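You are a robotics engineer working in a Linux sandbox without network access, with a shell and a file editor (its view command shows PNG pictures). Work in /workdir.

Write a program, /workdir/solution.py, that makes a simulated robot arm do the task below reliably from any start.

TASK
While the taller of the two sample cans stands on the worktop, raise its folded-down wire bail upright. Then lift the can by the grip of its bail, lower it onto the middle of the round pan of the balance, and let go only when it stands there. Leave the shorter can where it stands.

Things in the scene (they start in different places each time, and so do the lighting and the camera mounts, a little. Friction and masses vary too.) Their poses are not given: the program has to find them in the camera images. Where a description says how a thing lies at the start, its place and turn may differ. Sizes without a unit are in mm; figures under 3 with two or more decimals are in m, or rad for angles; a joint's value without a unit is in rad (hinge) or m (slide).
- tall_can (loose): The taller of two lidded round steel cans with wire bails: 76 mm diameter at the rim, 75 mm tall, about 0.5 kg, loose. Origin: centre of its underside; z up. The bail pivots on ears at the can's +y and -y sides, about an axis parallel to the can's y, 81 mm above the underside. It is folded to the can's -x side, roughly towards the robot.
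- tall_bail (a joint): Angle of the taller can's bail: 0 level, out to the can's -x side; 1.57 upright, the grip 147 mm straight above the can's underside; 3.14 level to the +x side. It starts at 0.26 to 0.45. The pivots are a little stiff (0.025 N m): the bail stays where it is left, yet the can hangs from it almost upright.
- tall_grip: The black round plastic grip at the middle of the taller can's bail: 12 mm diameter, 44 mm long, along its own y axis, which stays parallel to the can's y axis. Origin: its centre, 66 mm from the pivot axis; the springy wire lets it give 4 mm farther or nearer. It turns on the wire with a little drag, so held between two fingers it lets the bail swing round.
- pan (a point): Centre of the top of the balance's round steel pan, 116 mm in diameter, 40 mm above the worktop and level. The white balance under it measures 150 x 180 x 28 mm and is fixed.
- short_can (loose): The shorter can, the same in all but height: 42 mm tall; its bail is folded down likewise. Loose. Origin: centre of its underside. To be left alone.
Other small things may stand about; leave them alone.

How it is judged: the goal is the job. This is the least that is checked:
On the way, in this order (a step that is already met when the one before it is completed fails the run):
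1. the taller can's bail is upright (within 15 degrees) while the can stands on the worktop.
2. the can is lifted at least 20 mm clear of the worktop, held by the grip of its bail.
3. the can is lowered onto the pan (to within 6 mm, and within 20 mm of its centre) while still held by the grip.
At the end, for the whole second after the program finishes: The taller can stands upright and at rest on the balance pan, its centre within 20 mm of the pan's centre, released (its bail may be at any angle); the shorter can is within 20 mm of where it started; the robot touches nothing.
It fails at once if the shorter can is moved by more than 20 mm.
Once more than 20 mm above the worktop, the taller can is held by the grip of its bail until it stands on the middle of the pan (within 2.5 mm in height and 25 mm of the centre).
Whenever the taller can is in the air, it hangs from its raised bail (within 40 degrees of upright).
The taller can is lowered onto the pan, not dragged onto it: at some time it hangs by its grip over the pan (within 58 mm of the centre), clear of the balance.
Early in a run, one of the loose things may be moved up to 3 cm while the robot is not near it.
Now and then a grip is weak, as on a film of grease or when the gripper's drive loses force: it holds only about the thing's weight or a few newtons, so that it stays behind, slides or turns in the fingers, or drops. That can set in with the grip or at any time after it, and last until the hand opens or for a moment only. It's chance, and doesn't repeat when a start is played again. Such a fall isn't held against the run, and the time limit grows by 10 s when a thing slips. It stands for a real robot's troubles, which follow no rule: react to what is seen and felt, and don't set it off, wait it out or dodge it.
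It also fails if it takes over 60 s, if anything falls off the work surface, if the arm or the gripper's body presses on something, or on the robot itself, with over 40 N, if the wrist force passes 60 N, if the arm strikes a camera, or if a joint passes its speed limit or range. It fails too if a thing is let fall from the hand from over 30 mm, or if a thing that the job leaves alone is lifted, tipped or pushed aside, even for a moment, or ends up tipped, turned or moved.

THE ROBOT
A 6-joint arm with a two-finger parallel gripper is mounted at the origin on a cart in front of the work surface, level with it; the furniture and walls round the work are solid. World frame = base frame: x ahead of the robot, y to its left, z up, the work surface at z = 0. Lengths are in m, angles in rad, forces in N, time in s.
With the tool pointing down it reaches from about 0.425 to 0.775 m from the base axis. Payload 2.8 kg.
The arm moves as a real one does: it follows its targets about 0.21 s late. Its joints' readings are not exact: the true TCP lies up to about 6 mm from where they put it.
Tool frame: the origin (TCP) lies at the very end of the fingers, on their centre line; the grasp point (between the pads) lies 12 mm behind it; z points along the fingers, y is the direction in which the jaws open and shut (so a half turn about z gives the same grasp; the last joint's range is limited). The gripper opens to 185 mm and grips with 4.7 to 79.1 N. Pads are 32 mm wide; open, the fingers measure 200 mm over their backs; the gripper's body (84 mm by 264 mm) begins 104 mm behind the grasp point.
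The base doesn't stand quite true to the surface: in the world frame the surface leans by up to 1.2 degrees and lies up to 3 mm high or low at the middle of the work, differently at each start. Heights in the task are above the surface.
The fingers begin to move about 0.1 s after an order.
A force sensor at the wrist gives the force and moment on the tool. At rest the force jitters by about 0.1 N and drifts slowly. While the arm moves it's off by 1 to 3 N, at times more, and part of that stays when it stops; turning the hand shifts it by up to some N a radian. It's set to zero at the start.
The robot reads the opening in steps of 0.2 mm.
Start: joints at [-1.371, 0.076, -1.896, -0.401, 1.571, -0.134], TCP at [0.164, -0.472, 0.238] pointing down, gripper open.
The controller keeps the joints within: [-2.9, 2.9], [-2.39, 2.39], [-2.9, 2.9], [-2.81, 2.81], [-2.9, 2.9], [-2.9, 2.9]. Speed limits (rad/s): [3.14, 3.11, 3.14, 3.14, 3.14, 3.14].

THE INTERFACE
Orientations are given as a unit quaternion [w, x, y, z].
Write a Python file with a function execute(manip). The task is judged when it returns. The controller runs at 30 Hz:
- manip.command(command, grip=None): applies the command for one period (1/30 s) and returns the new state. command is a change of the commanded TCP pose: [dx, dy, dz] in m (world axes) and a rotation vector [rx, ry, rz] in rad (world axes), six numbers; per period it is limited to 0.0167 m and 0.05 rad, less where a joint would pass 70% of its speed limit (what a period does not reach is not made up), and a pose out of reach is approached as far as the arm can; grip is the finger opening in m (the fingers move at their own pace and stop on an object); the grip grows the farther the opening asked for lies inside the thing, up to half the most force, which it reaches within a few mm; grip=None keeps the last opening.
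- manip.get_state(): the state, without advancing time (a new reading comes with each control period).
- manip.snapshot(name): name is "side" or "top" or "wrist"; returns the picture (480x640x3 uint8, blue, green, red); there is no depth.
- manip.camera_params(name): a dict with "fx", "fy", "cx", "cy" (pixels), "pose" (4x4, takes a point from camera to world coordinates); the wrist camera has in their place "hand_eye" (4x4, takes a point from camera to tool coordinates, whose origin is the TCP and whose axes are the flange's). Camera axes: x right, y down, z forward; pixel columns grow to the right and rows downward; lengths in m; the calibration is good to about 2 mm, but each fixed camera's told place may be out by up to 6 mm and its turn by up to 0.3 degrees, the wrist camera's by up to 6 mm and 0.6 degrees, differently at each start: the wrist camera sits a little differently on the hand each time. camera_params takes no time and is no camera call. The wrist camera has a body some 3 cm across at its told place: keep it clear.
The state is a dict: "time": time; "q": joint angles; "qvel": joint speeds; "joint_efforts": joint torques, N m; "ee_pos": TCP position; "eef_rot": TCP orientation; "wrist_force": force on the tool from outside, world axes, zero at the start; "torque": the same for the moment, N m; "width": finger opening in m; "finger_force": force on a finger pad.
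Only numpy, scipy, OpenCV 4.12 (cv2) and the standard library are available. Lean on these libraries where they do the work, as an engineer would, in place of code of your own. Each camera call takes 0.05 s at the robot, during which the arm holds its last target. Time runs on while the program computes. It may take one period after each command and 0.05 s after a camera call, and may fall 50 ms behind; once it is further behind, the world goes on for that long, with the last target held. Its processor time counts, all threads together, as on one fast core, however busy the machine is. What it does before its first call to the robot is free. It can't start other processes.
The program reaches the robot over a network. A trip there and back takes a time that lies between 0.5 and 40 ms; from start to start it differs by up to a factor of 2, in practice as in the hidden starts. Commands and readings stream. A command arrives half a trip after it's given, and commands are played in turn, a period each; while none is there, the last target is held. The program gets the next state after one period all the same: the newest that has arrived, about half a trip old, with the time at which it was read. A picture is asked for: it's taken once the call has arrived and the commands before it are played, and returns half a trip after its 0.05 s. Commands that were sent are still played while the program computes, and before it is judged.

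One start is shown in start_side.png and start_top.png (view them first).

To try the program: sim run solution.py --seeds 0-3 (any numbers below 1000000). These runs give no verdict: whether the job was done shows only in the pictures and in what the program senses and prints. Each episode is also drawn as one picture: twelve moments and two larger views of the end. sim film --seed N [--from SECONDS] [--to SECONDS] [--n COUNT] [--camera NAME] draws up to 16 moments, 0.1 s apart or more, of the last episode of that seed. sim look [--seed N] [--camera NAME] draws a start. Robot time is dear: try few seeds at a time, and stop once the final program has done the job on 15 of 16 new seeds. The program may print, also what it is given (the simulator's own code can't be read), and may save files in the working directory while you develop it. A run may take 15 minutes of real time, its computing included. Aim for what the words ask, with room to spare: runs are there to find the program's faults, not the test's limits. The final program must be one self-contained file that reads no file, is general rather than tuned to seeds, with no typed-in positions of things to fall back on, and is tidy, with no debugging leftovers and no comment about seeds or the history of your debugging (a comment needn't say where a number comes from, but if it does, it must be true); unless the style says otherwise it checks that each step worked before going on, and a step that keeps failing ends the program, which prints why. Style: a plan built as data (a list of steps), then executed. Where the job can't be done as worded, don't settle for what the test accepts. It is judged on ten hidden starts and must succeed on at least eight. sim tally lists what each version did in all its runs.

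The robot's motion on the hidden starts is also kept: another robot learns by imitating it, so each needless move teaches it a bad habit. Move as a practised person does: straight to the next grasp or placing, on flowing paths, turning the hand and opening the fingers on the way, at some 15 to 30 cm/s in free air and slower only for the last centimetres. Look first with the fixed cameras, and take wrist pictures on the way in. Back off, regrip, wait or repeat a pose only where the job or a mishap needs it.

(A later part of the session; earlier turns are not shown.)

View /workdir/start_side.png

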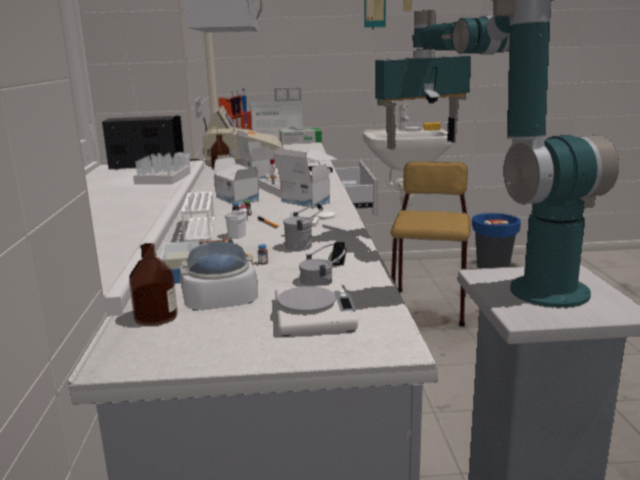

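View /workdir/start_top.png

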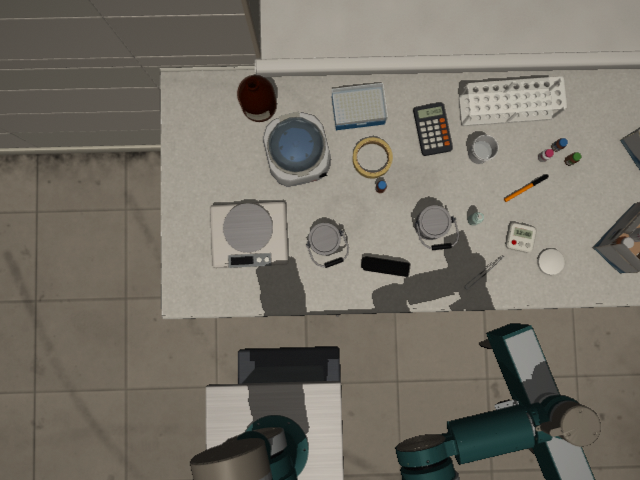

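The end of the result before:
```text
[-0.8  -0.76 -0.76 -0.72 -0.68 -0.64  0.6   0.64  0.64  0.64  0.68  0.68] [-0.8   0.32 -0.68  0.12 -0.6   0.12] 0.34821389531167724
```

```bash
cd /workdir && wc -l solution.py && cat -n solution.py | sed -n 1,420p
```

```bash
cd /workdir && cat -n solution.py | sed -n 420,900p
```

```bash
cd /workdir && cat mkdev.py drop.py; sim tally
```

```text
934 solution.py
     1	"""Raise the taller can's bail, carry the can by its grip and stand it on the balance pan.
     2	
     3	The fixed cameras find the cans and the pan; the wrist camera, calibrated against the
     4	fingers, refines each goal on the way in. The job is the list PLAN, run by execute().
     5	Lengths are in m, angles in rad, forces in N.
     6	"""
     7	from collections import Counter, deque, namedtuple
     8	from dataclasses import dataclass, replace
     9	
    10	import cv2
    11	import numpy as np
    12	from scipy.interpolate import BSpline
    13	from scipy.optimize import least_squares
    14	from scipy.spatial.transform import Rotation
    15	
    16	cv2.setNumThreads(1)
    17	
    18	# Things
    19	TALL, SHORT = 0.075, 0.042          # heights of the cans
    20	RIM_RADIUS = 0.038
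    21	GROOVE_RADIUS, GROOVE_DEPTH = 0.0311, 0.0013    # the dark ring in a lid
    22	PIVOT_ABOVE_LID = 0.006
    23	BAIL_RADIUS = 0.066
    24	BAIL_GIVE = 0.004                   # all of it is taken up by the can's weight
    25	EAR_OFFSET = 0.040                  # from the can's axis
    26	GRIP_RADIUS, GRIP_HALF_LENGTH = 0.006, 0.022
    27	FOLDED_ANGLES = np.linspace(0.2, 0.5, 5)
    28	UPRIGHT = np.pi / 2
    29	PAN_RADIUS, PAN_HEIGHT = 0.058, 0.040
    30	DISPLAY_CENTRE = (-0.075, 0.019)    # from the pan's centre, in the balance's own axes
    31	STEEL_TINT = 0.3                    # the most that bare steel differs in hue from the worktop
    32	LOW_CLUTTER, TALL_CLUTTER = 0.050, 0.115        # heights allowed for small and for bulky other things
    33	BULKY_RADIUS = 0.11
    34	MAY_SHIFT = 0.03                    # how far a loose thing may be moved after the survey
    35	
    36	# Robot
    37	PERIOD = 1 / 30
    38	EXPOSURE_AGE = 0.04                 # of a picture, when the camera call returns
    39	INNER_REACH, OUTER_REACH = 0.425, 0.775
    40	LAST_JOINT_RANGE = 2.7
    41	PAD_HALF_WIDTH, PAD_INSET = 0.015, 0.001        # the black face of a pad
    42	FINGER_HALF_WIDTH, FINGER_LENGTH = 0.016, 0.104
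    43	
    44	# Handling
    45	OPENING = 0.036                     # fits between a folded grip and the can's rim
    46	GRASP_DEPTH = 0.015                 # fingertips below the grip's axis
    47	HOVER = 0.062                       # above the grasp, for the first close look
    48	POISE = 0.025                       # above the grasp, for the last look: the fingertips just clear the grip
    49	RETREAT = 0.05
    50	CLEARANCE = 0.025                   # under the carried can
    51	PAN_CLEARANCE = 0.030               # over the pan, before its height is measured
    52	FREE_SPEED, NEAR_SPEED, TOUCH_SPEED = 0.28, 0.09, 0.025
    53	ACCELERATION = 0.7
    54	TURN_RATE = 1.2
    55	OVERTRAVEL = 0.025                  # how far below the expected contact the pan is felt for
    56	BUMP_FORCE = 12.0
    57	CAN_WEIGHT = 4.9
    58	FIRM_SQUEEZE = 20.0
    59	MAX_FAILURES = 4                    # of any one step
    60	
    61	X, Y, UP = np.eye(3)
    62	# From the TCP to the underside of the hanging can
    63	HANG = -(BAIL_RADIUS + BAIL_GIVE + PIVOT_ABOVE_LID + TALL - GRASP_DEPTH) * UP
    64	
    65	
    66	class StepFailed(Exception):
    67	    """A step did not have the effect it was meant to have."""
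    68	
    69	
    70	def require(condition, otherwise):
    71	    if not condition:
    72	        raise StepFailed(otherwise)
    73	
    74	
    75	def unit(v):
    76	    return v / np.maximum(np.linalg.norm(v, axis=-1, keepdims=True), 1e-12)
    77	
    78	
    79	def flat_distance(a, b):
    80	    return float(np.hypot(*(a - b)[:2]))
    81	
    82	
    83	def smoothstep(u):
    84	    u = np.clip(u, 0.0, 1.0)
    85	    return u * u * (3 - 2 * u)
    86	
    87	
    88	# ---------------------------------------------------------------- models
    89	
    90	@dataclass
    91	class Can:
    92	    lid: np.ndarray                 # centre of the top
    93	    yaw: float = 0.0
    94	    bail: float = UPRIGHT
    95	    lean: tuple = (0.0, 0.0)        # about the world's x and y
    96	    match: float = 0.0              # share of the lid's visible outline that lay on edges when it was fitted
    97	
    98	    @property
    99	    def axes(self):
   100	        """The can's x, y and z axes, as rows."""
   101	        return (cv2.Rodrigues(np.array([*self.lean, 0.0]))[0] @ cv2.Rodrigues(self.yaw * UP)[0]).T
   102	
   103	    @property
   104	    def pivot(self):
   105	        return self.lid + PIVOT_ABOVE_LID * self.axes[2]
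   106	
   107	    def grip(self, bail=None):
   108	        """Centre of the grip, now or at the given bail angles."""
   109	        bail = np.asarray(self.bail if bail is None else bail)[..., None]
   110	        x, _, z = self.axes
   111	        return self.lid + PIVOT_ABOVE_LID * z + BAIL_RADIUS * (np.sin(bail) * z - np.cos(bail) * x)
   112	
   113	
   114	# An outline is an array [2, n, 3]: points, and the same points a little way along the edge.
   115	# What is seen across an edge: a step either way, a step from dark inside to light, a dark line.
   116	STEP, DARK_INSIDE, DARK_LINE = range(3)
   117	CIRCLE_POINTS = 56
   118	FAIR_LID, GOOD_LID, FAIR_GRIP = 0.46, 0.7, 0.55     # shares of an outline that must lie on edges
   119	
   120	
   121	def outline(points, directions):
   122	    return np.array([points, points + 0.001 * directions])
   123	
   124	
   125	def circle(centre, radius, x=X, y=Y, count=CIRCLE_POINTS):
   126	    angle = np.linspace(0, 2 * np.pi, count, endpoint=False)[:, None]
   127	    return outline(centre + radius * (np.cos(angle) * x + np.sin(angle) * y),
   128	                   np.cos(angle) * y - np.sin(angle) * x)
   129	
   130	
   131	def lid_outline(can):
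   132	    x, y, z = can.axes
   133	    return np.hstack([circle(can.lid, RIM_RADIUS, x, y),
   134	                      circle(can.lid - GROOVE_DEPTH * z, GROOVE_RADIUS, x, y)])
   135	
   136	
   137	def grip_outline(can, eye):
   138	    """The sides and ends of the grip as seen from eye."""
   139	    centre, axis = can.grip(), can.axes[1]
   140	    sight = centre - eye
   141	    across = unit(np.cross(axis, sight))
   142	    away = np.cross(across, axis)
   143	    along = np.linspace(-0.8, 0.8, 12)[:, None] * GRIP_HALF_LENGTH
   144	    turn = np.array([-0.8, -0.65, -0.5, 0.5, 0.65, 0.8])[:, None]
   145	    parts = []
   146	    for side in (-1, 1):
   147	        parts.append(outline(centre + along * axis + side * GRIP_RADIUS * across, side * axis))
   148	        bulge = -np.sign(side * (sight @ axis) + GRIP_HALF_LENGTH) * away
   149	        end = GRIP_RADIUS * (np.sin(turn) * across + np.cos(turn) * bulge)
   150	        parts.append(outline(centre + side * GRIP_HALF_LENGTH * axis + end, -side * across))
   151	    return np.hstack(parts)
   152	
   153	
   154	def pad_outline(width):
   155	    """The pads' edges that stand out against the background, in the tool frame."""
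   156	    parts = []
   157	    for side in (-1, 1):
   158	        tip = np.array([0.0, side * width / 2, -PAD_INSET])
   159	        parts += [outline(tip + np.linspace(-0.012, 0.012, 14)[:, None] * X, side * X),
   160	                  outline(tip - PAD_HALF_WIDTH * X - np.linspace(0.004, 0.025, 8)[:, None] * UP, side * UP),
   161	                  outline(tip + PAD_HALF_WIDTH * X + np.linspace(0.001, 0.002, 4)[:, None] * side * Y, Y)]
   162	    return np.hstack(parts)
   163	
   164	
   165	# ---------------------------------------------------------------- pictures
   166	
   167	def sample(image, pixels):
   168	    """Interpolated values of a one-channel image at pixels[..., 2]."""
   169	    grid = pixels.reshape(-1, pixels.shape[-2], 2).astype(np.float32)
   170	    values = cv2.remap(image, grid, None, cv2.INTER_LINEAR, borderMode=cv2.BORDER_REPLICATE)
   171	    return values.reshape(pixels.shape[:-1])
   172	
   173	
   174	def log_light(image):
   175	    """Brightness on a scale on which shadows leave contrasts as they are."""
   176	    return cv2.log(image.astype(np.float32) + 12)
   177	
   178	
   179	def contrast(light, dark, limit=1.0):
   180	    return np.nan_to_num(np.clip(light - dark, 0, limit))
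   181	
   182	
   183	def edge_field(image):
   184	    """Direction of the edge at each pixel as a doubled-angle vector: length 1 on any clear edge."""
   185	    light = log_light(image)
   186	    gx, gy = (cv2.Sobel(light, -1, dx, 1 - dx, scale=1 / 8) for dx in (1, 0))
   187	    xx, yy, xy = (cv2.GaussianBlur(cv2.transform(product, np.full((1, 3), 1 / 3)), (5, 5), 0.8)
   188	                  for product in (gx * gx, gy * gy, gx * gy))
   189	    energy = xx + yy + 0.009 ** 2
   190	    return (xx - yy) / energy, 2 * xy / energy
   191	
   192	
   193	class View:
   194	    """A picture with the camera that took it."""
   195	
   196	    def __init__(self, image, params, pose):
   197	        self.image, self.eye = image, pose[:3, 3]
   198	        intrinsics = np.array([[params["fx"], 0, params["cx"]], [0, params["fy"], params["cy"]], [0, 0, 1]])
   199	        self.matrix = intrinsics @ np.linalg.inv(pose)[:3]
   200	        self.grey = cv2.GaussianBlur(cv2.cvtColor(image, cv2.COLOR_BGR2GRAY).astype(np.float32), (5, 5), 0.7)
   201	        self.hidden = np.zeros(self.grey.shape, np.uint8)
   202	
   203	    def project(self, points):
   204	        h = points @ self.matrix[:, :3].T + self.matrix[:, 3]
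   205	        return h[..., :2] / h[..., 2:]
   206	
   207	    def at_height(self, point, z):
   208	        """The point at height z that is seen where the given one is."""
   209	        return self.eye + (point - self.eye) * (z - self.eye[2]) / (point[2] - self.eye[2])
   210	
   211	    def light(self, points):
   212	        """Log brightness at the points; NaN where they are hidden."""
   213	        pixels = self.project(points)
   214	        return np.where(sample(self.hidden, pixels), np.nan, log_light(sample(self.grey, pixels)))
   215	
   216	    def hide(self, points):
   217	        """Mark the convex hull of the points as covered."""
   218	        cv2.fillConvexPoly(self.hidden, cv2.convexHull(self.project(points).astype(np.int32)), 1)
   219	
   220	    def hide_hand(self, pose, width):
   221	        """Mark the parts of a wrist picture that the fingers and the gripper's body cover."""
   222	        rotation, tcp = pose[:3, :3], pose[:3, 3]
   223	        half = FINGER_HALF_WIDTH + 0.001
   224	        for side in (-1, 1):
   225	            finger = np.array([[x, side * (width / 2 + y), z] for x in (-half, half)
   226	                               for z, thickness in ((0.001, 0.009), (-FINGER_LENGTH, 0.015))
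   227	                               for y in (-0.001, thickness)])
   228	            self.hide(finger @ rotation.T + tcp)
   229	        self.hidden[int(self.project(rotation @ [half, 0, -FINGER_LENGTH] + tcp)[1]):] = 1
   230	
   231	
   232	class LevelMap:
   233	    """Part of a picture redrawn on a level plane, to search for level circles of known size."""
   234	
   235	    def __init__(self, view, centre, half_size, step):
   236	        self.step, self.corner = step, centre - np.array([*half_size, 0])
   237	        size = tuple(int(2 * half / step) for half in half_size)
   238	        to_world = np.vstack([np.column_stack([step * X, step * Y, self.corner]), UP])
   239	        self.image, hidden = (cv2.warpPerspective(layer, view.matrix @ to_world, size,
   240	                                                  flags=cv2.INTER_LINEAR | cv2.WARP_INVERSE_MAP,
   241	                                                  borderMode=cv2.BORDER_REPLICATE)
   242	                              for layer in (view.image, view.hidden))
   243	        self.in_view = hidden == 0
   244	        self.field = [part * self.in_view for part in edge_field(self.image)]
   245	
   246	    def circles(self, radii, count, within=np.inf, dark_line=None):
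   247	        """The best centres for concentric circles, as (share of the outline seen, centre).
   248	
   249	        Only centres within the given distance of the map's middle count.
   250	        If dark_line is the radius of a thin dark ring, its share is added to the score.
   251	        """
   252	        n = int(max(radii) / self.step) + 3
   253	        y, x = np.mgrid[-n:n + 1, -n:n + 1].astype(np.float32)
   254	
   255	        def ring(radius):
   256	            weights = np.exp(-(np.hypot(x, y) - radius / self.step) ** 2)
   257	            return weights / weights.sum()
   258	
   259	        def gather(layer, weights):
   260	            return cv2.filter2D(layer, -1, weights, borderType=cv2.BORDER_CONSTANT)
   261	
   262	        kernel = sum(map(ring, radii)) / len(radii) * np.exp(2j * np.arctan2(y, x))
   263	        score = gather(self.field[0], kernel.real) + gather(self.field[1], kernel.imag)
   264	        if dark_line is not None:
   265	            light = log_light(cv2.cvtColor(self.image, cv2.COLOR_BGR2GRAY))
   266	            lines = cv2.morphologyEx(light, cv2.MORPH_BLACKHAT, np.ones((5, 5), np.uint8))
   267	            score += gather(np.clip(lines / 0.06, 0, 1) * self.in_view, ring(dark_line))
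   268	        rows, columns = np.indices(score.shape)
   269	        score[np.hypot(rows - score.shape[0] / 2, columns - score.shape[1] / 2) * self.step > within] = -1.0
   270	        found = []
   271	        for _ in range(count):
   272	            _, best, _, cell = cv2.minMaxLoc(score)
   273	            found.append((best, self.corner + self.step * np.array([*cell, 0])))
   274	            cv2.circle(score, cell, n, -1.0, -1)
   275	        return found
   276	
   277	    def tint(self, centre, radius):
   278	        """How far the hue along a circle is from that of the map as a whole."""
   279	        ring = np.zeros(self.image.shape[:2], np.uint8)
   280	        cell = np.round((centre - self.corner)[:2] / self.step).astype(int)
   281	        cv2.circle(ring, cell.tolist(), int(radius / self.step), 1, 2)
   282	        usual = np.median(self.image[::8, ::8].reshape(-1, 3), axis=0)
   283	        return np.ptp(np.log((np.array(cv2.mean(self.image, ring)[:3]) + 5) / (usual + 5)))
   284	
   285	
   286	def fit_edges(view, model, guess, spread, kinds, reaches):
   287	    """Adjust the parameters of an outline until it lies on the picture's edges.
   288	
   289	    model(parameters) gives the outline; spread is how well the guess is known; each pass
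   290	    looks one of reaches (pixels) to either side. Returns the parameters and, for each
   291	    point of the outline, whether it is in view and whether it lies on an edge.
   292	    """
   293	    guess, spread, kinds = np.array(guess, float), np.array(spread, float), np.array(kinds)[:, None]
   294	    rows = np.arange(len(kinds))
   295	    change = np.zeros(len(guess))
   296	
   297	    def loss(squares):
   298	        """Cauchy for the edge points, which may be outliers; plain squares for the pull of the guess."""
   299	        weight = 1 / (1 + squares)
   300	        rho = np.array([np.log1p(squares), weight, np.zeros_like(weight)])
   301	        rho[0, -len(guess):], rho[1, -len(guess):] = squares[-len(guess):], 1
   302	        return rho
   303	
   304	    for reach in reaches:
   305	        points, ahead = view.project(model(guess + change * spread))
   306	        normals = unit((ahead - points)[:, ::-1] * [1, -1])
   307	        offsets = np.arange(-reach - 3, reach + 3.1, 0.5)
   308	        profile = sample(view.grey, points[:, None] + offsets[:, None] * normals[:, None])
   309	        offsets = offsets[6:-6]
   310	        rise = profile[:, 8:-4] - profile[:, 4:-8]
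   311	        dip = np.minimum(profile[:, :-12], profile[:, 12:]) - profile[:, 6:-6]
   312	        response = np.select([kinds == STEP, kinds == DARK_INSIDE], [np.abs(rise), rise], dip)
   313	        inner = response[:, 1:-1]
   314	        peaks = inner * ((inner >= response[:, :-2]) & (inner > response[:, 2:]))
   315	        leeway = np.where(kinds == DARK_INSIDE, reach, min(reach, 3))   # faint edges have stronger neighbours
   316	        peaks *= np.abs(offsets[1:-1]) < 1.5 * leeway
   317	        k = np.argmax(peaks * np.exp(-0.5 * (offsets[1:-1] / leeway) ** 2), axis=1)
   318	        before, top, after = (response[rows, k + i] for i in range(3))
   319	        shift = offsets[k + 1] + 0.25 * (after - before) / np.maximum(2 * top - before - after, 1e-6)
   320	        visible = sample(view.hidden, points) == 0
   321	        found = visible & (peaks[rows, k] > 1.5 + 0.015 * profile.mean(axis=1))
   322	        edges = points + (found * shift)[:, None] * normals
   323	
   324	        def misses(u):
   325	            return np.sum((view.project(model(guess + u * spread)[0]) - edges) * normals, axis=1)
   326	
   327	        miss = misses(change)
   328	        slopes = np.column_stack([(misses(change + 0.01 * e) - miss) / 0.01 for e in np.eye(len(guess))])
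   329	        noise = max(0.6, (reach - 1) / 3)
   330	        jacobian = np.vstack([slopes[found] / noise, np.eye(len(guess))])
   331	        residual = np.concatenate([miss[found] / noise, change])
   332	        change = change + least_squares(lambda du: residual + jacobian @ du, np.zeros(len(guess)),
   333	                                        jac=lambda du: jacobian.copy(), loss=loss, ftol=1e-4, max_nfev=15).x
   334	    return guess + change * spread, visible, found & (np.abs(misses(change)) < 1.2)
   335	
   336	
   337	def find_bail(view, can, yaws, angles):
   338	    """The can with the yaw and bail angle that best put a dark grip and ears in the picture."""
   339	    yaw, angle = (grid.reshape(-1, 1, 1) for grid in np.meshgrid(yaws, angles))
   340	    x0, y0, z = replace(can, yaw=0.0).axes
   341	    x, y = np.cos(yaw) * x0 + np.sin(yaw) * y0, np.cos(yaw) * y0 - np.sin(yaw) * x0
   342	    centre = can.pivot + BAIL_RADIUS * (np.sin(angle) * z - np.cos(angle) * x)
   343	    axis = centre + np.linspace(-0.85, 0.85, 7)[:, None] * GRIP_HALF_LENGTH * y
   344	    inside = np.maximum(view.light(axis - 0.002 * x), view.light(axis + 0.002 * x))
   345	    flanks = [contrast(view.light(axis + side * 0.011 * x), inside).mean(axis=1) for side in (-1, 1)]
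   346	    both = np.array([[-1], [1]])
   347	    ends = contrast(view.light(centre + both * (GRIP_HALF_LENGTH + 0.006) * y), inside[:, [0, -1]])
   348	    ears = can.pivot + both * EAR_OFFSET * y
   349	    beside_ears = np.minimum(view.light(ears - 0.014 * x), view.light(ears + 0.014 * x))
   350	    score = (0.3 * np.minimum(*flanks) + 0.3 * np.maximum(*flanks) + 0.2 * ends.mean(axis=1)
   351	             + 0.2 * contrast(beside_ears, view.light(ears)).mean(axis=1))
   352	    best = np.argmax(score)
   353	    return score[best], replace(can, yaw=yaw[best].item(), bail=angle[best].item())
   354	
   355	
   356	# ---------------------------------------------------------------- fixed cameras
   357	
   358	Lid = namedtuple("Lid", "score if_tall if_short")
   359	
   360	
   361	def display_match(top, pan):
   362	    """How clearly the balance's dark display shows between a supposed pan and the robot."""
   363	    yaw = np.arange(-0.8, 0.81, 0.05)[:, None, None]
   364	    x, y = np.cos(yaw) * X + np.sin(yaw) * Y, np.cos(yaw) * Y - np.sin(yaw) * X
   365	    line = pan + DISPLAY_CENTRE[0] * x + (DISPLAY_CENTRE[1] + np.linspace(-0.018, 0.018, 7)[:, None]) * y
   366	    inside = np.maximum(top.light(line - 0.003 * x), top.light(line + 0.003 * x))
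   367	    return contrast(top.light(line + 0.030 * x), inside, 0.8).mean(axis=1).max()
   368	
   369	
   370	def side_match(side, field, edges, dark_points=None):
   371	    """How well an outline and its dark parts show in the side picture, over a grid of pixel shifts."""
   372	    shifts = np.stack(np.meshgrid(np.arange(-11, 12), np.arange(-11, 12)), axis=-1)[:, :, None]
   373	    points, ahead = side.project(edges)
   374	    angle = 2 * np.arctan2(*(ahead - points).T[::-1])
   375	    score = -(sample(field[0], points + shifts) * np.cos(angle)
   376	              + sample(field[1], points + shifts) * np.sin(angle)).mean(axis=-1)
   377	    if dark_points is not None:
   378	        light = log_light(sample(side.grey, side.project(dark_points) + shifts))
   379	        score += 0.5 * contrast(np.median(light), light).mean(axis=-1)
   380	    return cv2.dilate(score.astype(np.float32), np.ones((3, 5), np.uint8))
   381	
   382	
   383	def side_match_can(side, field, can):
   384	    height = can.lid[2]
   385	    toward = unit((side.eye - can.lid) * [1, 1, 0])
   386	    across = np.cross(UP, toward)
   387	    depths = np.linspace(0.1, 0.9, 8)[:, None] * height
   388	    foot = circle(can.lid - height * UP, RIM_RADIUS - 0.002, across, toward, 32)[:, 1:16]
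   389	    walls = [outline(can.lid + s * (RIM_RADIUS - 0.001) * across - depths * UP, UP) for s in (-1, 1)]
   390	    both = np.array([[-1], [1]])
   391	    dark = np.vstack([can.pivot + both * EAR_OFFSET * can.axes[1], can.grip() + both * 0.008 * can.axes[1]])
   392	    return side_match(side, field, np.hstack([circle(can.lid, RIM_RADIUS, count=24), foot, *walls]), dark)
   393	
   394	
   395	def survey_scene(top, side):
   396	    """The taller can, the shorter can, the pan's centre and the centres of other large round things."""
   397	    level = LevelMap(top, np.array([(INNER_REACH + OUTER_REACH) / 2 - 0.04, 0, 0.05]), (0.28, 0.62), 0.002)
   398	
   399	    yaws = np.arange(-1.0, 1.01, 0.04)
   400	    lids = []
   401	    for ring_score, centre in level.circles([GROOVE_RADIUS + 0.002, RIM_RADIUS], 7):
   402	        if level.tint(centre, RIM_RADIUS) < STEEL_TINT:
   403	            bails = [find_bail(top, Can(top.at_height(centre, z)), yaws, FOLDED_ANGLES) for z in (TALL, SHORT)]
   404	            lids.append(Lid(ring_score + max(score for score, _ in bails), *(can for _, can in bails)))
   405	    lids = sorted(lids, key=lambda lid: -lid.score)[:2]
   406	    require(len(lids) == 2 and lids[1].score > 0.9, "fewer than two cans in the top picture")
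   407	
   408	    discs = [(score, centre) for score, centre in level.circles([PAN_RADIUS], 6)
   409	             if all(flat_distance(centre, lid.if_tall.lid) > PAN_RADIUS + RIM_RADIUS for lid in lids)]
   410	    score, pan = max(((score + display_match(top, centre), centre) for score, centre in discs
   411	                      if level.tint(centre, PAN_RADIUS / 2) < STEEL_TINT),
   412	                     key=lambda found: found[0], default=(0, None))
   413	    require(score > 0.9, "no balance in the top picture")
   414	    bulky = [top.at_height(centre, TALL_CLUTTER / 2) for score, centre in discs
   415	             if score > 0.75 and centre is not pan]
   416	    pan = top.at_height(pan, PAN_HEIGHT)
   417	
   418	    # Try both ways of giving the lids their heights. The pan takes up the cameras' disagreement.
   419	    field = edge_field(side.image)
   420	    pan_match = side_match(side, field, circle(pan, PAN_RADIUS))
```

```text
   420	    pan_match = side_match(side, field, circle(pan, PAN_RADIUS))
   421	    tall, short = max([(lids[0].if_tall, lids[1].if_short), (lids[1].if_tall, lids[0].if_short)],
   422	                      key=lambda cans: np.max(pan_match + sum(side_match_can(side, field, can) for can in cans)))
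   423	    return tall, short, pan, bulky
   424	
   425	
   426	# ---------------------------------------------------------------- wrist camera
   427	
   428	def calibrate_wrist(image, params, width):
   429	    """The wrist camera's pose on the hand, corrected so that the pads are seen where they are."""
   430	    told = np.array(params["hand_eye"])
   431	    pads = pad_outline(width)
   432	
   433	    def seen(error):
   434	        return (pads - told[:3, 3] - error[:3]) @ cv2.Rodrigues(error[3:])[0] + told[:3, 3]
   435	
   436	    error, _, on_edge = fit_edges(View(image, params, told), seen, np.zeros(6), [0.004] * 3 + [0.005] * 3,
   437	                                  [DARK_INSIDE] * pads.shape[1], (18, 8, 3))
   438	    if on_edge.mean() < 0.6:
   439	        return told
   440	    pose = told.copy()
   441	    pose[:3, :3] = cv2.Rodrigues(error[3:])[0] @ told[:3, :3]
   442	    pose[:3, 3] += error[:3]
   443	    return pose
   444	
   445	
   446	def fit_can(view, can, with_grip, reaches, may_lean=False):
   447	    """A can that is nearly right, fitted to a wrist picture; None if the picture does not bear it out."""
   448	    def make(p):
   449	        return Can(p[:3], p[3], p[4], tuple(p[5:]))
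   450	
   451	    def model(p):
   452	        parts = [lid_outline(make(p))]
   453	        return np.hstack(parts + [grip_outline(make(p), view.eye)] if with_grip else parts)
   454	
   455	    leaning = np.hypot(*can.lean) > 0.08
   456	    guess = np.array([*can.lid, can.yaw, can.bail, *(can.lean if leaning else (0, 0))])
   457	    lean_spread = 0.15 if leaning or may_lean else 0.01
   458	    kinds = np.full(model(guess).shape[1], DARK_INSIDE)
   459	    kinds[:CIRCLE_POINTS], kinds[CIRCLE_POINTS:2 * CIRCLE_POINTS] = STEP, DARK_LINE
   460	    spread = [0.005, 0.005, 0.012, 0.15, 0.25, lean_spread, lean_spread]
   461	    p, visible, on_edge = fit_edges(view, model, guess, spread, kinds, reaches)
   462	
   463	    def match(part):
   464	        return on_edge[part].sum() / max(visible[part].sum(), 0.5 * part.sum())
   465	
   466	    lid_match = match(kinds != DARK_INSIDE)
   467	    if lid_match < FAIR_LID or (with_grip and match(kinds == DARK_INSIDE) < FAIR_GRIP):
   468	        return None
   469	    return replace(make(p), match=lid_match)
   470	
   471	
   472	def locate_lid(view, expected, other, search, heights, may_lean=False):
   473	    """The can whose lid is within search of where it is expected, near one of the heights; or None.
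   474	
   475	    The heights are tried in turn until one fits well. A lid at the place of the other can is passed over.
   476	    """
   477	    half = search + RIM_RADIUS
   478	    cans = []
   479	    for z in heights:
   480	        level = LevelMap(view, np.array([*expected.lid[:2], z]), (half, half), 0.0012)
   481	        centres = [centre for score, centre in level.circles([GROOVE_RADIUS, RIM_RADIUS], 2, 1.2 * search, GROOVE_RADIUS)
   482	                   if score > 0 and flat_distance(view.at_height(centre, other.lid[2]), other.lid) > RIM_RADIUS]
   483	        can = fit_can(view, replace(expected, lid=centres[0]), False, (5, 3, 2), may_lean) if centres else None
   484	        if can is not None:
   485	            cans.append(can)
   486	            if can.match > GOOD_LID:
   487	                break
   488	    return max(cans, key=lambda can: can.match, default=None)
   489	
   490	
   491	def locate_bail(view, can, yaws, angles, may_lean=False):
   492	    """The can with its bail fitted as well, or None."""
   493	    _, can = find_bail(view, can, yaws, angles)
   494	    return fit_can(view, can, True, (9, 5, 3, 2), may_lean)
   495	
   496	
   497	def relocate_bail(view, can):
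   498	    """As locate_bail, for a bail that lies roughly as the can has it."""
   499	    return locate_bail(view, can, can.yaw + np.arange(-0.4, 0.41, 0.04), can.bail + np.arange(-0.24, 0.25, 0.06))
   500	
   501	
   502	def locate_pan(view, expected):
   503	    """The centre of the pan's top, or None."""
   504	    search = 0.025
   505	    half = PAN_RADIUS + search
   506	    _, centre = LevelMap(view, expected, (half, half), 0.0015).circles([PAN_RADIUS], 1, search)[0]
   507	    centre, visible, on_edge = fit_edges(view, lambda p: circle(p, PAN_RADIUS), centre, [0.004, 0.004, 0.006],
   508	                                         [STEP] * CIRCLE_POINTS, (4, 3, 2))
   509	    return centre if on_edge.sum() >= max(14, 0.6 * visible.sum()) else None
   510	
   511	
   512	# ---------------------------------------------------------------- arm
   513	
   514	def tool_pose(state):
   515	    pose = np.eye(4)
   516	    pose[:3, :3] = Rotation.from_quat(np.roll(state["eef_rot"], -1)).as_matrix()
   517	    pose[:3, 3] = state["ee_pos"]
   518	    return pose
   519	
   520	
   521	def curve(*controls, count=160):
   522	    """Points along the smooth curve that rounds the corners of the control polygon."""
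   523	    degree = min(2, len(controls) - 1)
   524	    knots = np.r_[[0] * degree, np.linspace(0, 1, len(controls) - degree + 1), [1] * degree]
   525	    return BSpline(knots, np.array(controls), degree)(np.linspace(0, 1, count))
   526	
   527	
   528	def halfway(a, b):
   529	    """A control point between a and b, pushed out if the straight way passes too near the base."""
   530	    middle = (a + b) / 2
   531	    radii = [np.hypot(*p[:2]) for p in (a, b, middle)]
   532	    short_by = max(0.0, min(INNER_REACH + 0.01, (radii[0] + radii[1]) / 2) - radii[2])
   533	    return middle + 1.5 * short_by * unit(middle * [1, 1, 0])
   534	
   535	
   536	class Arm:
   537	    """The arm with its tool pointing down: keeps the commanded pose and the latest readings."""
   538	
   539	    def __init__(self, manip):
   540	        self.manip = manip
   541	        self.readings = deque([manip.get_state()], maxlen=30)
   542	        pose = tool_pose(self.state)
   543	        self.target, self.yaw = pose[:3, 3], np.arctan2(pose[1, 0], pose[0, 0])
   544	        self.velocity = np.zeros(3)
   545	        self.opening = None
   546	        self.wrist = manip.camera_params("wrist")
   547	        self.hand_eye = np.array(self.wrist["hand_eye"])
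   548	
   549	    @property
   550	    def state(self):
   551	        return self.readings[-1]
   552	
   553	    @property
   554	    def position(self):
   555	        return np.array(self.state["ee_pos"])
   556	
   557	    def latest(self, periods):
   558	        return list(self.readings)[-periods:]
   559	
   560	    def force(self, periods):
   561	        return np.median([s["wrist_force"] for s in self.latest(periods)], axis=0)
   562	
   563	    def speed(self):
   564	        earlier, latest = self.latest(2)
   565	        return np.linalg.norm(latest["ee_pos"] - earlier["ee_pos"]) / max(latest["time"] - earlier["time"], PERIOD)
   566	
   567	    def send(self, target, yaw):
   568	        step = target - self.target
   569	        self.readings.append(self.manip.command([*step, 0.0, 0.0, yaw - self.yaw], self.opening))
   570	        self.target, self.yaw, self.velocity = target, yaw, step / PERIOD
   571	
   572	    def wait(self, until, at_most):
   573	        """Hold the target until the condition is met; returns whether it was."""
   574	        for _ in range(round(at_most / PERIOD)):
   575	            if until():
   576	                return True
   577	            self.send(self.target, self.yaw)
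   578	        return until()
   579	
   580	    def catch_up(self, within):
   581	        self.wait(lambda: np.linalg.norm(self.position - self.target) < within, 0.6)
   582	
   583	    def brake(self):
   584	        while (speed := np.linalg.norm(self.velocity)) > 0.05:
   585	            self.send(self.target + self.velocity * (1 - 0.05 / speed) * PERIOD, self.yaw)
   586	
   587	    def yaw_across(self, axis_yaw):
   588	        """The nearest hand yaw that closes the jaws across a grip, given the yaw of its can."""
   589	        turn = (axis_yaw - self.yaw) % np.pi - np.pi / 2
   590	        if abs(self.state["q"][5] - turn) > LAST_JOINT_RANGE:
   591	            turn -= np.sign(turn) * np.pi
   592	        return self.yaw + turn
   593	
   594	    def glide(self, path, speed, yaw=None, creep=0.0, stop=None, enter=0.0, leave=0.0):
   595	        """Follow the path's points, turning to yaw on the way and creeping over its last stretch.
   596	
   597	        enter and leave are the speeds at its ends.
   598	        Returns True as soon as stop() does, and False at the end of the path.
   599	        """
   600	        path = path[np.r_[True, np.linalg.norm(np.diff(path, axis=0), axis=1) > 1e-7]]
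   601	        if len(path) < 3:
   602	            return False
   603	        along = np.r_[0, np.cumsum(np.linalg.norm(np.diff(path, axis=0), axis=1))]
   604	        length = along[-1]
   605	        yaws = self.yaw + (0.0 if yaw is None else yaw - self.yaw) * smoothstep(along / (0.85 * length))
   606	        bend = np.linalg.norm(np.gradient(np.gradient(path, along, axis=0), along, axis=0), axis=1)
   607	        twist = np.abs(np.gradient(yaws, along))
   608	        limit = np.min([np.sqrt(ACCELERATION / (bend + 1e-6)), TURN_RATE / (twist + 1e-6),
   609	                        np.where(along > length - creep, TOUCH_SPEED, speed)], axis=0)
   610	        limit[-1] = leave
   611	        # The squared speeds from which every limit farther on can still be met by braking
   612	        ramp = 2 * ACCELERATION * along
   613	        braking = np.minimum.accumulate((limit ** 2 + ramp)[::-1])[::-1] - ramp
   614	        done, v = 0.0, enter
   615	        while done < length:
   616	            allowed = np.sqrt(max(np.interp(done + v * PERIOD / 2, along, braking), 0.0))
   617	            v = max(min(v + ACCELERATION * PERIOD, allowed), 0.01)
   618	            done = min(done + v * PERIOD, length)
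   619	            self.send(np.array([np.interp(done, along, axis) for axis in path.T]), np.interp(done, along, yaws))
   620	            if stop is not None and stop():
   621	                return True
   622	        return False
   623	
   624	    def fixed_view(self, name):
   625	        params = self.manip.camera_params(name)
   626	        return View(self.manip.snapshot(name), params, np.array(params["pose"]))
   627	
   628	    def calibrate_wrist(self):
   629	        self.hand_eye = calibrate_wrist(self.manip.snapshot("wrist"), self.wrist, self.state["width"])
   630	
   631	    def wrist_view(self):
   632	        """A wrist picture, placed where the hand was when it was taken; also gives that TCP position."""
   633	        before = self.manip.get_state()
   634	        image = self.manip.snapshot("wrist")
   635	        after = self.manip.get_state()
   636	        self.readings.append(after)
   637	        share = min(1.0, EXPOSURE_AGE / max(after["time"] - before["time"], 1e-3))
   638	        pose = share * tool_pose(before) + (1 - share) * tool_pose(after)
   639	        view = View(image, self.wrist, pose @ self.hand_eye)
   640	        view.hide_hand(pose, after["width"])
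   641	        return view, pose[:3, 3]
   642	
   643	
   644	# ---------------------------------------------------------------- the job
   645	
   646	class Job:
   647	    """What is known about the scene, and the steps that act on it."""
   648	
   649	    def __init__(self, manip):
   650	        self.arm = Arm(manip)
   651	        self.can = self.short = self.pan = self.bulky = None
   652	        self.worktop = None         # its height where the can stood, once the wrist camera has seen it
   653	        self.hang = HANG            # longer if the grip has slid down the pads
   654	        self.pan_seen = False       # by the wrist camera
   655	        self.unloaded_force = self.loaded_force = None      # upward on the wrist, without and with the can
   656	
   657	    def grasp_point(self):
   658	        return self.can.grip() - GRASP_DEPTH * UP
   659	
   660	    def holding(self):
   661	        pressing = max(s["finger_force"] for s in self.arm.latest(5)) > 0.5
   662	        return pressing and not self.fingers_shut()
   663	
   664	    def fingers_shut(self):
   665	        return self.arm.state["width"] < 0.002
   666	
   667	    def pinching_grip(self):
   668	        return abs(self.arm.state["width"] - 2 * GRIP_RADIUS) < 0.004
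   669	
   670	    def keep_hold(self):
   671	        """Stop condition that lets a move run on, but fails the step if the can is lost."""
   672	        if not self.holding():
   673	            self.can = replace(self.can, lid=self.arm.position + HANG + TALL * UP)
   674	            raise StepFailed("the grip slipped out of the fingers")
   675	        return False
   676	
   677	    def survey(self):
   678	        self.arm.calibrate_wrist()
   679	        top, side = self.arm.fixed_view("top"), self.arm.fixed_view("side")
   680	        self.can, self.short, self.pan, self.bulky = survey_scene(top, side)
   681	
   682	    def approach(self):
   683	        """Come in over the grip, with the hand turned to it and the fingers nearly shut."""
   684	        arm = self.arm
   685	        hover = self.grasp_point() + HOVER * UP
   686	        above = hover + min(0.05, 0.25 * flat_distance(arm.target, hover)) * UP
   687	        arm.opening = OPENING
   688	        arm.glide(curve(arm.target, halfway(arm.target, above), above, hover), FREE_SPEED,
   689	                  arm.yaw_across(self.can.yaw), leave=1.5 * NEAR_SPEED)
   690	
   691	    def sight(self):
   692	        """Measure the can from close by, and its bail unless a finger hides that."""
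   693	        view, _ = self.arm.wrist_view()
   694	        heights = self.can.lid[2] + np.array([-0.003, -0.015, 0.008, SHORT - TALL])
   695	        can = locate_lid(view, self.can, self.short, MAY_SHIFT + 0.018, heights)
   696	        require(can is not None, "no lid where the can should be")
   697	        self.can = relocate_bail(view, can) or can
   698	
   699	    def check_height(self):
   700	        require(self.can.lid[2] > SHORT + 0.35 * (TALL - SHORT), "this is the shorter can")
   701	
   702	    def descend(self, height, speed, leave=0.0):
   703	        """Move over the grasp point first, then down to the given height above it."""
   704	        arm, goal = self.arm, self.grasp_point() + height * UP
   705	        over = np.array([*goal[:2], max(goal[2], 0.7 * arm.target[2] + 0.3 * goal[2])])
   706	        before = arm.force(5)
   707	        bumped = arm.glide(curve(arm.target, over, goal), speed, arm.yaw_across(self.can.yaw),
   708	                           stop=lambda: np.linalg.norm(arm.force(2) - before) > BUMP_FORCE,
   709	                           enter=min(arm.speed(), speed), leave=leave)
   710	        require(not bumped, "the fingers met something on the way down")
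   711	        arm.catch_up(0.016)
   712	
   713	    def close_in(self):
   714	        self.descend(POISE, 1.5 * NEAR_SPEED, leave=NEAR_SPEED)
   715	
   716	    def check_aim(self):
   717	        arm = self.arm
   718	        require(flat_distance(arm.target, self.grasp_point()) < 0.007
   719	                and abs(arm.yaw_across(self.can.yaw) - arm.yaw) < 0.12, "the grip is not below the fingers")
   720	
   721	    def straddle(self):
   722	        """Lower the open fingers to either side of the grip."""
   723	        arm = self.arm
   724	        arm.wait(lambda: flat_distance(arm.position, self.grasp_point()) < 0.009, 0.4)
   725	        self.descend(0.0, NEAR_SPEED)
   726	        view, _ = arm.wrist_view()
   727	        can = fit_can(view, self.can, True, (6, 3, 2)) or relocate_bail(view, self.can)
   728	        require(can is not None and flat_distance(can.grip(), arm.target) < 0.008,
   729	                "the grip is not between the fingers")
   730	        self.can = can
   731	        if self.worktop is None:
   732	            self.worktop = can.lid[2] - TALL
   733	            self.pan[2] = self.worktop + PAN_HEIGHT
   734	
   735	    def grasp(self):
   736	        arm = self.arm
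   737	        if np.linalg.norm(arm.target - self.grasp_point()) > 0.004:
   738	            arm.glide(curve(arm.target, self.grasp_point()), NEAR_SPEED)
   739	            arm.catch_up(0.004)
   740	        arm.opening = 0.0
   741	        arm.wait(lambda: arm.state["finger_force"] > FIRM_SQUEEZE or self.fingers_shut(), 0.6)
   742	        require(self.pinching_grip(), "the fingers did not close on the grip")
   743	
   744	    def check_squeeze(self):
   745	        require(self.arm.state["finger_force"] > FIRM_SQUEEZE, "the fingers squeeze too weakly")
   746	
   747	    def raise_bail(self):
   748	        """Swing the grip round the pivots until it is straight above them."""
   749	        arm, can = self.arm, self.can
   750	        x, _, z = can.axes
   751	        upright = np.arctan2(z[2], -x[2])
   752	        arc = can.grip(np.linspace(can.bail, upright, 60))
   753	        arm.glide(arc + arm.target - arc[0], NEAR_SPEED, stop=lambda: not self.holding())
   754	        arm.catch_up(0.012)
   755	        view, _ = arm.wrist_view()
   756	        require(self.holding(), "the grip slipped out of the fingers")
   757	        can = fit_can(view, can, False, (6, 3, 2)) or can
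   758	        self.can = replace(can, bail=upright)
   759	        self.unloaded_force = arm.force(12)[2]
   760	        require(flat_distance(arm.target, can.pivot) < BAIL_RADIUS * np.sin(np.radians(10)),
   761	                "the bail is not upright")
   762	
   763	    def height_needed(self, a, b):
   764	        """How high above the worktop the can's underside must pass on the straight way from a to b."""
   765	        way = np.linspace(a, b, 40)[:, :2]
   766	        things = [(self.short.lid, EAR_OFFSET + 0.01 + MAY_SHIFT, SHORT + 2 * PIVOT_ABOVE_LID),
   767	                  (self.short.grip(), GRIP_HALF_LENGTH + 0.02 + MAY_SHIFT,
   768	                   self.short.grip(FOLDED_ANGLES[-1])[2] - self.short.lid[2] + SHORT + GRIP_RADIUS)]
   769	        things += [(centre, BULKY_RADIUS, TALL_CLUTTER) for centre in self.bulky]
   770	        tops = [LOW_CLUTTER]
   771	        for centre, radius, top in things:
   772	            nearest = np.linalg.norm(way - centre[:2], axis=1).min()
   773	            left_behind = nearest >= flat_distance(self.can.lid, centre) - 0.002 and nearest > RIM_RADIUS + radius / 2
   774	            if nearest < radius + RIM_RADIUS and not left_behind:
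   775	                tops.append(top)
   776	        return max(tops) + CLEARANCE
   777	
   778	    def carry(self):
   779	        """Lift the can and take it to just above the pan, in one arch no higher than the things below it need."""
   780	        arm = self.arm
   781	        start, end = arm.target, self.pan - HANG + PAN_CLEARANCE * UP
   782	        distance = flat_distance(start, end)
   783	        if distance < PAN_RADIUS:
   784	            controls = [np.array([*start[:2], max(start[2], end[2]) + 0.005])]
   785	        else:
   786	            stations = curve(start, halfway(start, end), end, count=max(4, round(distance / 0.07) + 1))
   787	            controls = [np.array([*station[:2], max(end[2] + 0.005, self.worktop - HANG[2]
   788	                                                    + self.height_needed(stations[max(i - 1, 0)], end))])
   789	                        for i, station in enumerate(stations)]
   790	        arm.glide(curve(start, *controls, end), FREE_SPEED, stop=self.keep_hold, leave=NEAR_SPEED / 2)
   791	        arm.wait(lambda: flat_distance(arm.position, end) < 0.012, 0.5)
   792	        self.keep_hold()
   793	        self.loaded_force = arm.force(12)[2]
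   794	
   795	    def sight_pan(self):
   796	        """Measure how low the can hangs, and the pan past it. What does not show stays as it was known."""
   797	        view, tcp = self.arm.wrist_view()
   798	        expected = Can(tcp + HANG + TALL * UP)
   799	        can = locate_lid(view, expected, self.short, 0.012, expected.lid[2] - np.array([0, 0.01])) or expected
   800	        self.hang = HANG - max(0.0, expected.lid[2] - can.lid[2]) * UP
   801	        self.measure_pan(view, can)
   802	
   803	    def measure_pan(self, view, can):
   804	        view.hide(np.vstack([circle(can.lid - depth * UP, RIM_RADIUS + 0.002)[0] for depth in (0, TALL)]))
   805	        pan = locate_pan(view, self.pan)
   806	        if pan is not None:
   807	            self.pan, self.pan_seen = pan, True
   808	
   809	    def supported(self):
   810	        """Whether most of the can's weight has left the wrist."""
   811	        self.keep_hold()
   812	        self.loaded_force = min(self.loaded_force, self.arm.force(12)[2])
   813	        weight = np.clip(self.unloaded_force - self.loaded_force, 0.75 * CAN_WEIGHT, 1.3 * CAN_WEIGHT)
   814	        return self.arm.force(3)[2] - self.loaded_force > 0.62 * weight
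   815	
   816	    def set_down(self):
   817	        """Lower the can until the pan takes its weight."""
   818	        arm = self.arm
   819	        contact = self.pan - self.hang
   820	        over = np.array([*contact[:2], arm.target[2] - 0.005])
   821	        if arm.glide(curve(arm.target, over, contact - OVERTRAVEL * UP), NEAR_SPEED,
   822	                     creep=OVERTRAVEL + 0.008, stop=self.supported, enter=TOUCH_SPEED):
   823	            # The lagging arm runs on into the give of the bail; hold it in the middle of that.
   824	            arm.send(np.array([*arm.target[:2], arm.position[2] - BAIL_GIVE / 2]), arm.yaw)
   825	        arm.wait(self.keep_hold, 0.1)
   826	        self.can = replace(self.can, lid=arm.position + self.hang + (TALL + BAIL_GIVE) * UP)
   827	        require(self.pinching_grip(), "the grip slipped out of the fingers")
   828	
   829	    def check_standing(self):
   830	        require(self.supported(), "the can still hangs from the hand")
   831	
   832	    def release(self):
   833	        arm = self.arm
   834	        self.loosen()
   835	        arm.glide(curve(arm.target, arm.target + RETREAT * UP), 2 * NEAR_SPEED)
   836	        arm.catch_up(0.012)
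   837	
   838	    def inspect(self):
   839	        view, _ = self.arm.wrist_view()
   840	        can = locate_lid(view, self.can, self.short, 0.025, self.can.lid[2] + np.array([0, -0.01, 0.01]))
   841	        require(can is not None, "the can does not stand where it was put")
   842	        self.can = can
   843	        if not self.pan_seen:
   844	            self.measure_pan(view, can)
   845	        require(flat_distance(can.lid, self.pan) < 0.016 and abs(can.lid[2] - TALL - self.pan[2]) < 0.015,
   846	                "the can does not stand on the pan's middle")
   847	
   848	    # Remedies, run after a step has failed
   849	
   850	    def nothing(self):
   851	        """The step is simply tried again."""
   852	
   853	    def expect_pan_lower(self):
   854	        self.pan[2] = min(self.pan[2], (self.arm.target + self.hang)[2])
   855	
   856	    def swap_cans(self):
   857	        self.can, self.short = replace(self.short, lid=self.short.lid + (TALL - SHORT) * UP), self.can
   858	
   859	    def loosen(self):
   860	        """Open the fingers where they are."""
   861	        self.arm.opening = OPENING
   862	        require(self.arm.wait(lambda: self.arm.state["width"] > 2 * GRIP_RADIUS + 0.008, 1.0),
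   863	                "the fingers do not open")
   864	
   865	    def find_can_again(self):
   866	        """Open the fingers, rise clear of the bail and search round the can's last known place."""
   867	        arm = self.arm
   868	        arm.opening = OPENING
   869	        arm.brake()
   870	        self.loosen()
   871	        upright = Can(self.can.lid * [1, 1, 0], self.can.yaw)
   872	        near_pan = flat_distance(upright.lid, self.pan) < 0.15
   873	        heights = (self.worktop or 0.0) + TALL + (np.array([0, 0.5, 1]) * PAN_HEIGHT if near_pan else np.zeros(1))
   874	        clear = max(arm.target[2], upright.grip()[2] + min(self.can.lid[2], heights[-1]) - GRASP_DEPTH + RETREAT)
   875	        here, higher = np.array([*arm.target[:2], clear]), upright.lid + (clear + 0.04) * UP
   876	        for viewpoint, search in ((here, 0.06), (higher, 0.12)):
   877	            arm.glide(curve(arm.target, viewpoint), 2 * NEAR_SPEED)
   878	            arm.catch_up(0.008)
   879	            view, _ = arm.wrist_view()
   880	            for may_lean in (False, True):
   881	                can = locate_lid(view, upright, self.short, search, heights, may_lean)
   882	                can = can and locate_bail(view, can, can.yaw + np.arange(-1.55, 1.56, 0.05),
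   883	                                          np.arange(-0.1, 3.25, 0.07), may_lean)
   884	                if can is not None:
   885	                    self.can = can
   886	                    return
   887	        raise StepFailed("the can is not standing anywhere near the hand")
   888	
   889	
   890	Step = namedtuple("Step", "name action remedy resume_at")
   891	
   892	PLAN = [
   893	    Step("survey", Job.survey, Job.nothing, "survey"),
   894	    Step("approach", Job.approach, Job.nothing, "approach"),
   895	    Step("sight the can", Job.sight, Job.find_can_again, "approach"),
   896	    Step("check its height", Job.check_height, Job.swap_cans, "approach"),
   897	    Step("close in", Job.close_in, Job.find_can_again, "approach"),
   898	    Step("sight the can again", Job.sight, Job.find_can_again, "approach"),
   899	    Step("check its height again", Job.check_height, Job.swap_cans, "approach"),
   900	    Step("check the aim", Job.check_aim, Job.nothing, "close in"),
```

```text
# builds dev.py = solution.py + recording harness
import sys
extra=open(sys.argv[1]).read() if len(sys.argv)>1 else ''
open('dev.py','w').write(open('solution.py').read()+'''
import pickle, time, traceback
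np.set_printoptions(precision=4,suppress=True,linewidth=200)
REC={'log':[],'pics':[],'steps':[],'views':[]}
class Spy:
    def __init__(s,m): s.m=m; s.p=np.array(m.get_state()['ee_pos'])
    def __getattr__(s,k): return getattr(s.m,k)
    def command(s,c,g=None):
        g=HOOK(s,g)
        st=s.m.command(c,g); s.p=s.p+np.array(c[:3]); REC['log'].append((s.p,g,st)); return st
    def snapshot(s,n):
        a=s.m.get_state(); im=s.m.snapshot(n); REC['pics'].append((n,im,s.m.camera_params(n),a,s.m.get_state(),REC.get('now'))); return im
def HOOK(s,g): return g
_fe=fit_edges
def fit_edges(view,model,guess,spread,kinds,reaches):
    r=_fe(view,model,guess,spread,kinds,reaches)
    REC['views'].append((len(REC['pics'])-1,view.project(model(r[0])[0]),r[1],r[2],r[0],np.array(guess)))
    return r
def _wrap(f):
    def g(job):
        t0=job.arm.manip.get_state()['time']; c=time.process_time(); REC['now']=f.__name__; REC['job']=job
        try: f(job)
        finally:
            st=job.arm.state
            REC['steps'].append((f.__name__,t0,job.can,job.pan,job.worktop,job.hang)); REC['he']=job.arm.hand_eye
            if job.can is not None: print(f"{t0:5.2f} {f.__name__:14s} lid {job.can.lid} yaw {job.can.yaw:.3f} bail {job.can.bail:.3f} lean {np.round(job.can.lean,2)} pan {job.pan} tcp {job.arm.position} F {job.arm.force(3).round(1)} w {st['width']:.4f} ff {st['finger_force']:.0f} hang {job.hang[2]:.4f}")
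    return g
PLAN=[s._replace(action=_wrap(s.action),remedy=_wrap(s.remedy)) for s in PLAN]
_ex=execute
def execute(manip):
    try: _ex(Spy(manip))
    except Exception: traceback.print_exc(file=__import__('sys').stdout)
    REC.pop('job',None); REC['steps']=[(a,b,c and vars(c),*r) for a,b,c,*r in REC['steps']]
    key='%d'%abs(REC['pics'][1][2]['pose'][0][3]*1e6) if len(REC['pics'])>1 else 'x'
    print('rec',key)
    pickle.dump(REC,open(f'/workdir/d/run_{key}.pkl','wb'))
'''+extra)
CASES={336381:('d',0.215),355017:('d',0.055),388260:('d',-1)}
N=[0]
def HOOK(s,g):
    job=REC.get('job')
    if REC.get('now') in('carry','set_down') and N[0]==0:
        kind,v=CASES[int(abs(REC['pics'][1][2]['pose'][0][3]*1e6))]; p=job.arm.position
        if (kind=='z' and job.arm.target[2]-job.grasp_point()[2]>v) or (kind=='d' and flat_distance(p,job.pan)<v): N[0]=1
    if 0<N[0]<7: N[0]+=1; return 0.018
    return g
_ss=survey_scene
def survey_scene(top,side):
    t,s,p,b=_ss(top,side)
    if int(abs(top.eye[0]*1e6))==388260: t,s=replace(s,lid=top.at_height(s.lid,TALL)),replace(t,lid=top.at_height(t.lid,SHORT))
    return t,s,p,b
version 1, probe.py: 2 runs, on seeds 0-1; peak wrist force 0 N, highest fall 0 mm, largest shift of a thing to be left alone 0 mm
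version 2, probe.py: 12 runs, on seeds 2-13; peak wrist force 0 N, highest fall 0 mm, largest shift of a thing to be left alone 0 mm
version 3, probe2.py: 1 runs, on seeds 0; peak wrist force 2 N, highest fall 0 mm, largest shift of a thing to be left alone 0 mm
version 4, dev.py: 2 runs, on seeds 0-1; peak wrist force 8 N, highest fall 0 mm, largest shift of a thing to be left alone 0 mm
version 5, dev.py: 8 runs, on seeds 2-9; peak wrist force 8 N, highest fall 0 mm, largest shift of a thing to be left alone 0 mm
version 6, dev.py: 4 runs, on seeds 3,6,10-11; peak wrist force 8 N, highest fall 0 mm, largest shift of a thing to be left alone 0 mm
version 7, dev.py: 4 runs, on seeds 0,8,10-11; peak wrist force 8 N, highest fall 703 mm, largest shift of a thing to be left alone 13 mm
version 8, dev.py: 3 runs, on seeds 4,8,11; peak wrist force 8 N, highest fall 68 mm, largest shift of a thing to be left alone 166 mm
version 9, dev.py: 4 runs, on seeds 20,23-25; peak wrist force 7 N, highest fall 0 mm, largest shift of a thing to be left alone 0 mm
version 10, solution.py as it stands: 8 runs, on seeds 100-107; peak wrist force 7 N, highest fall 0 mm, largest shift of a thing to be left alone 0 mm
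```

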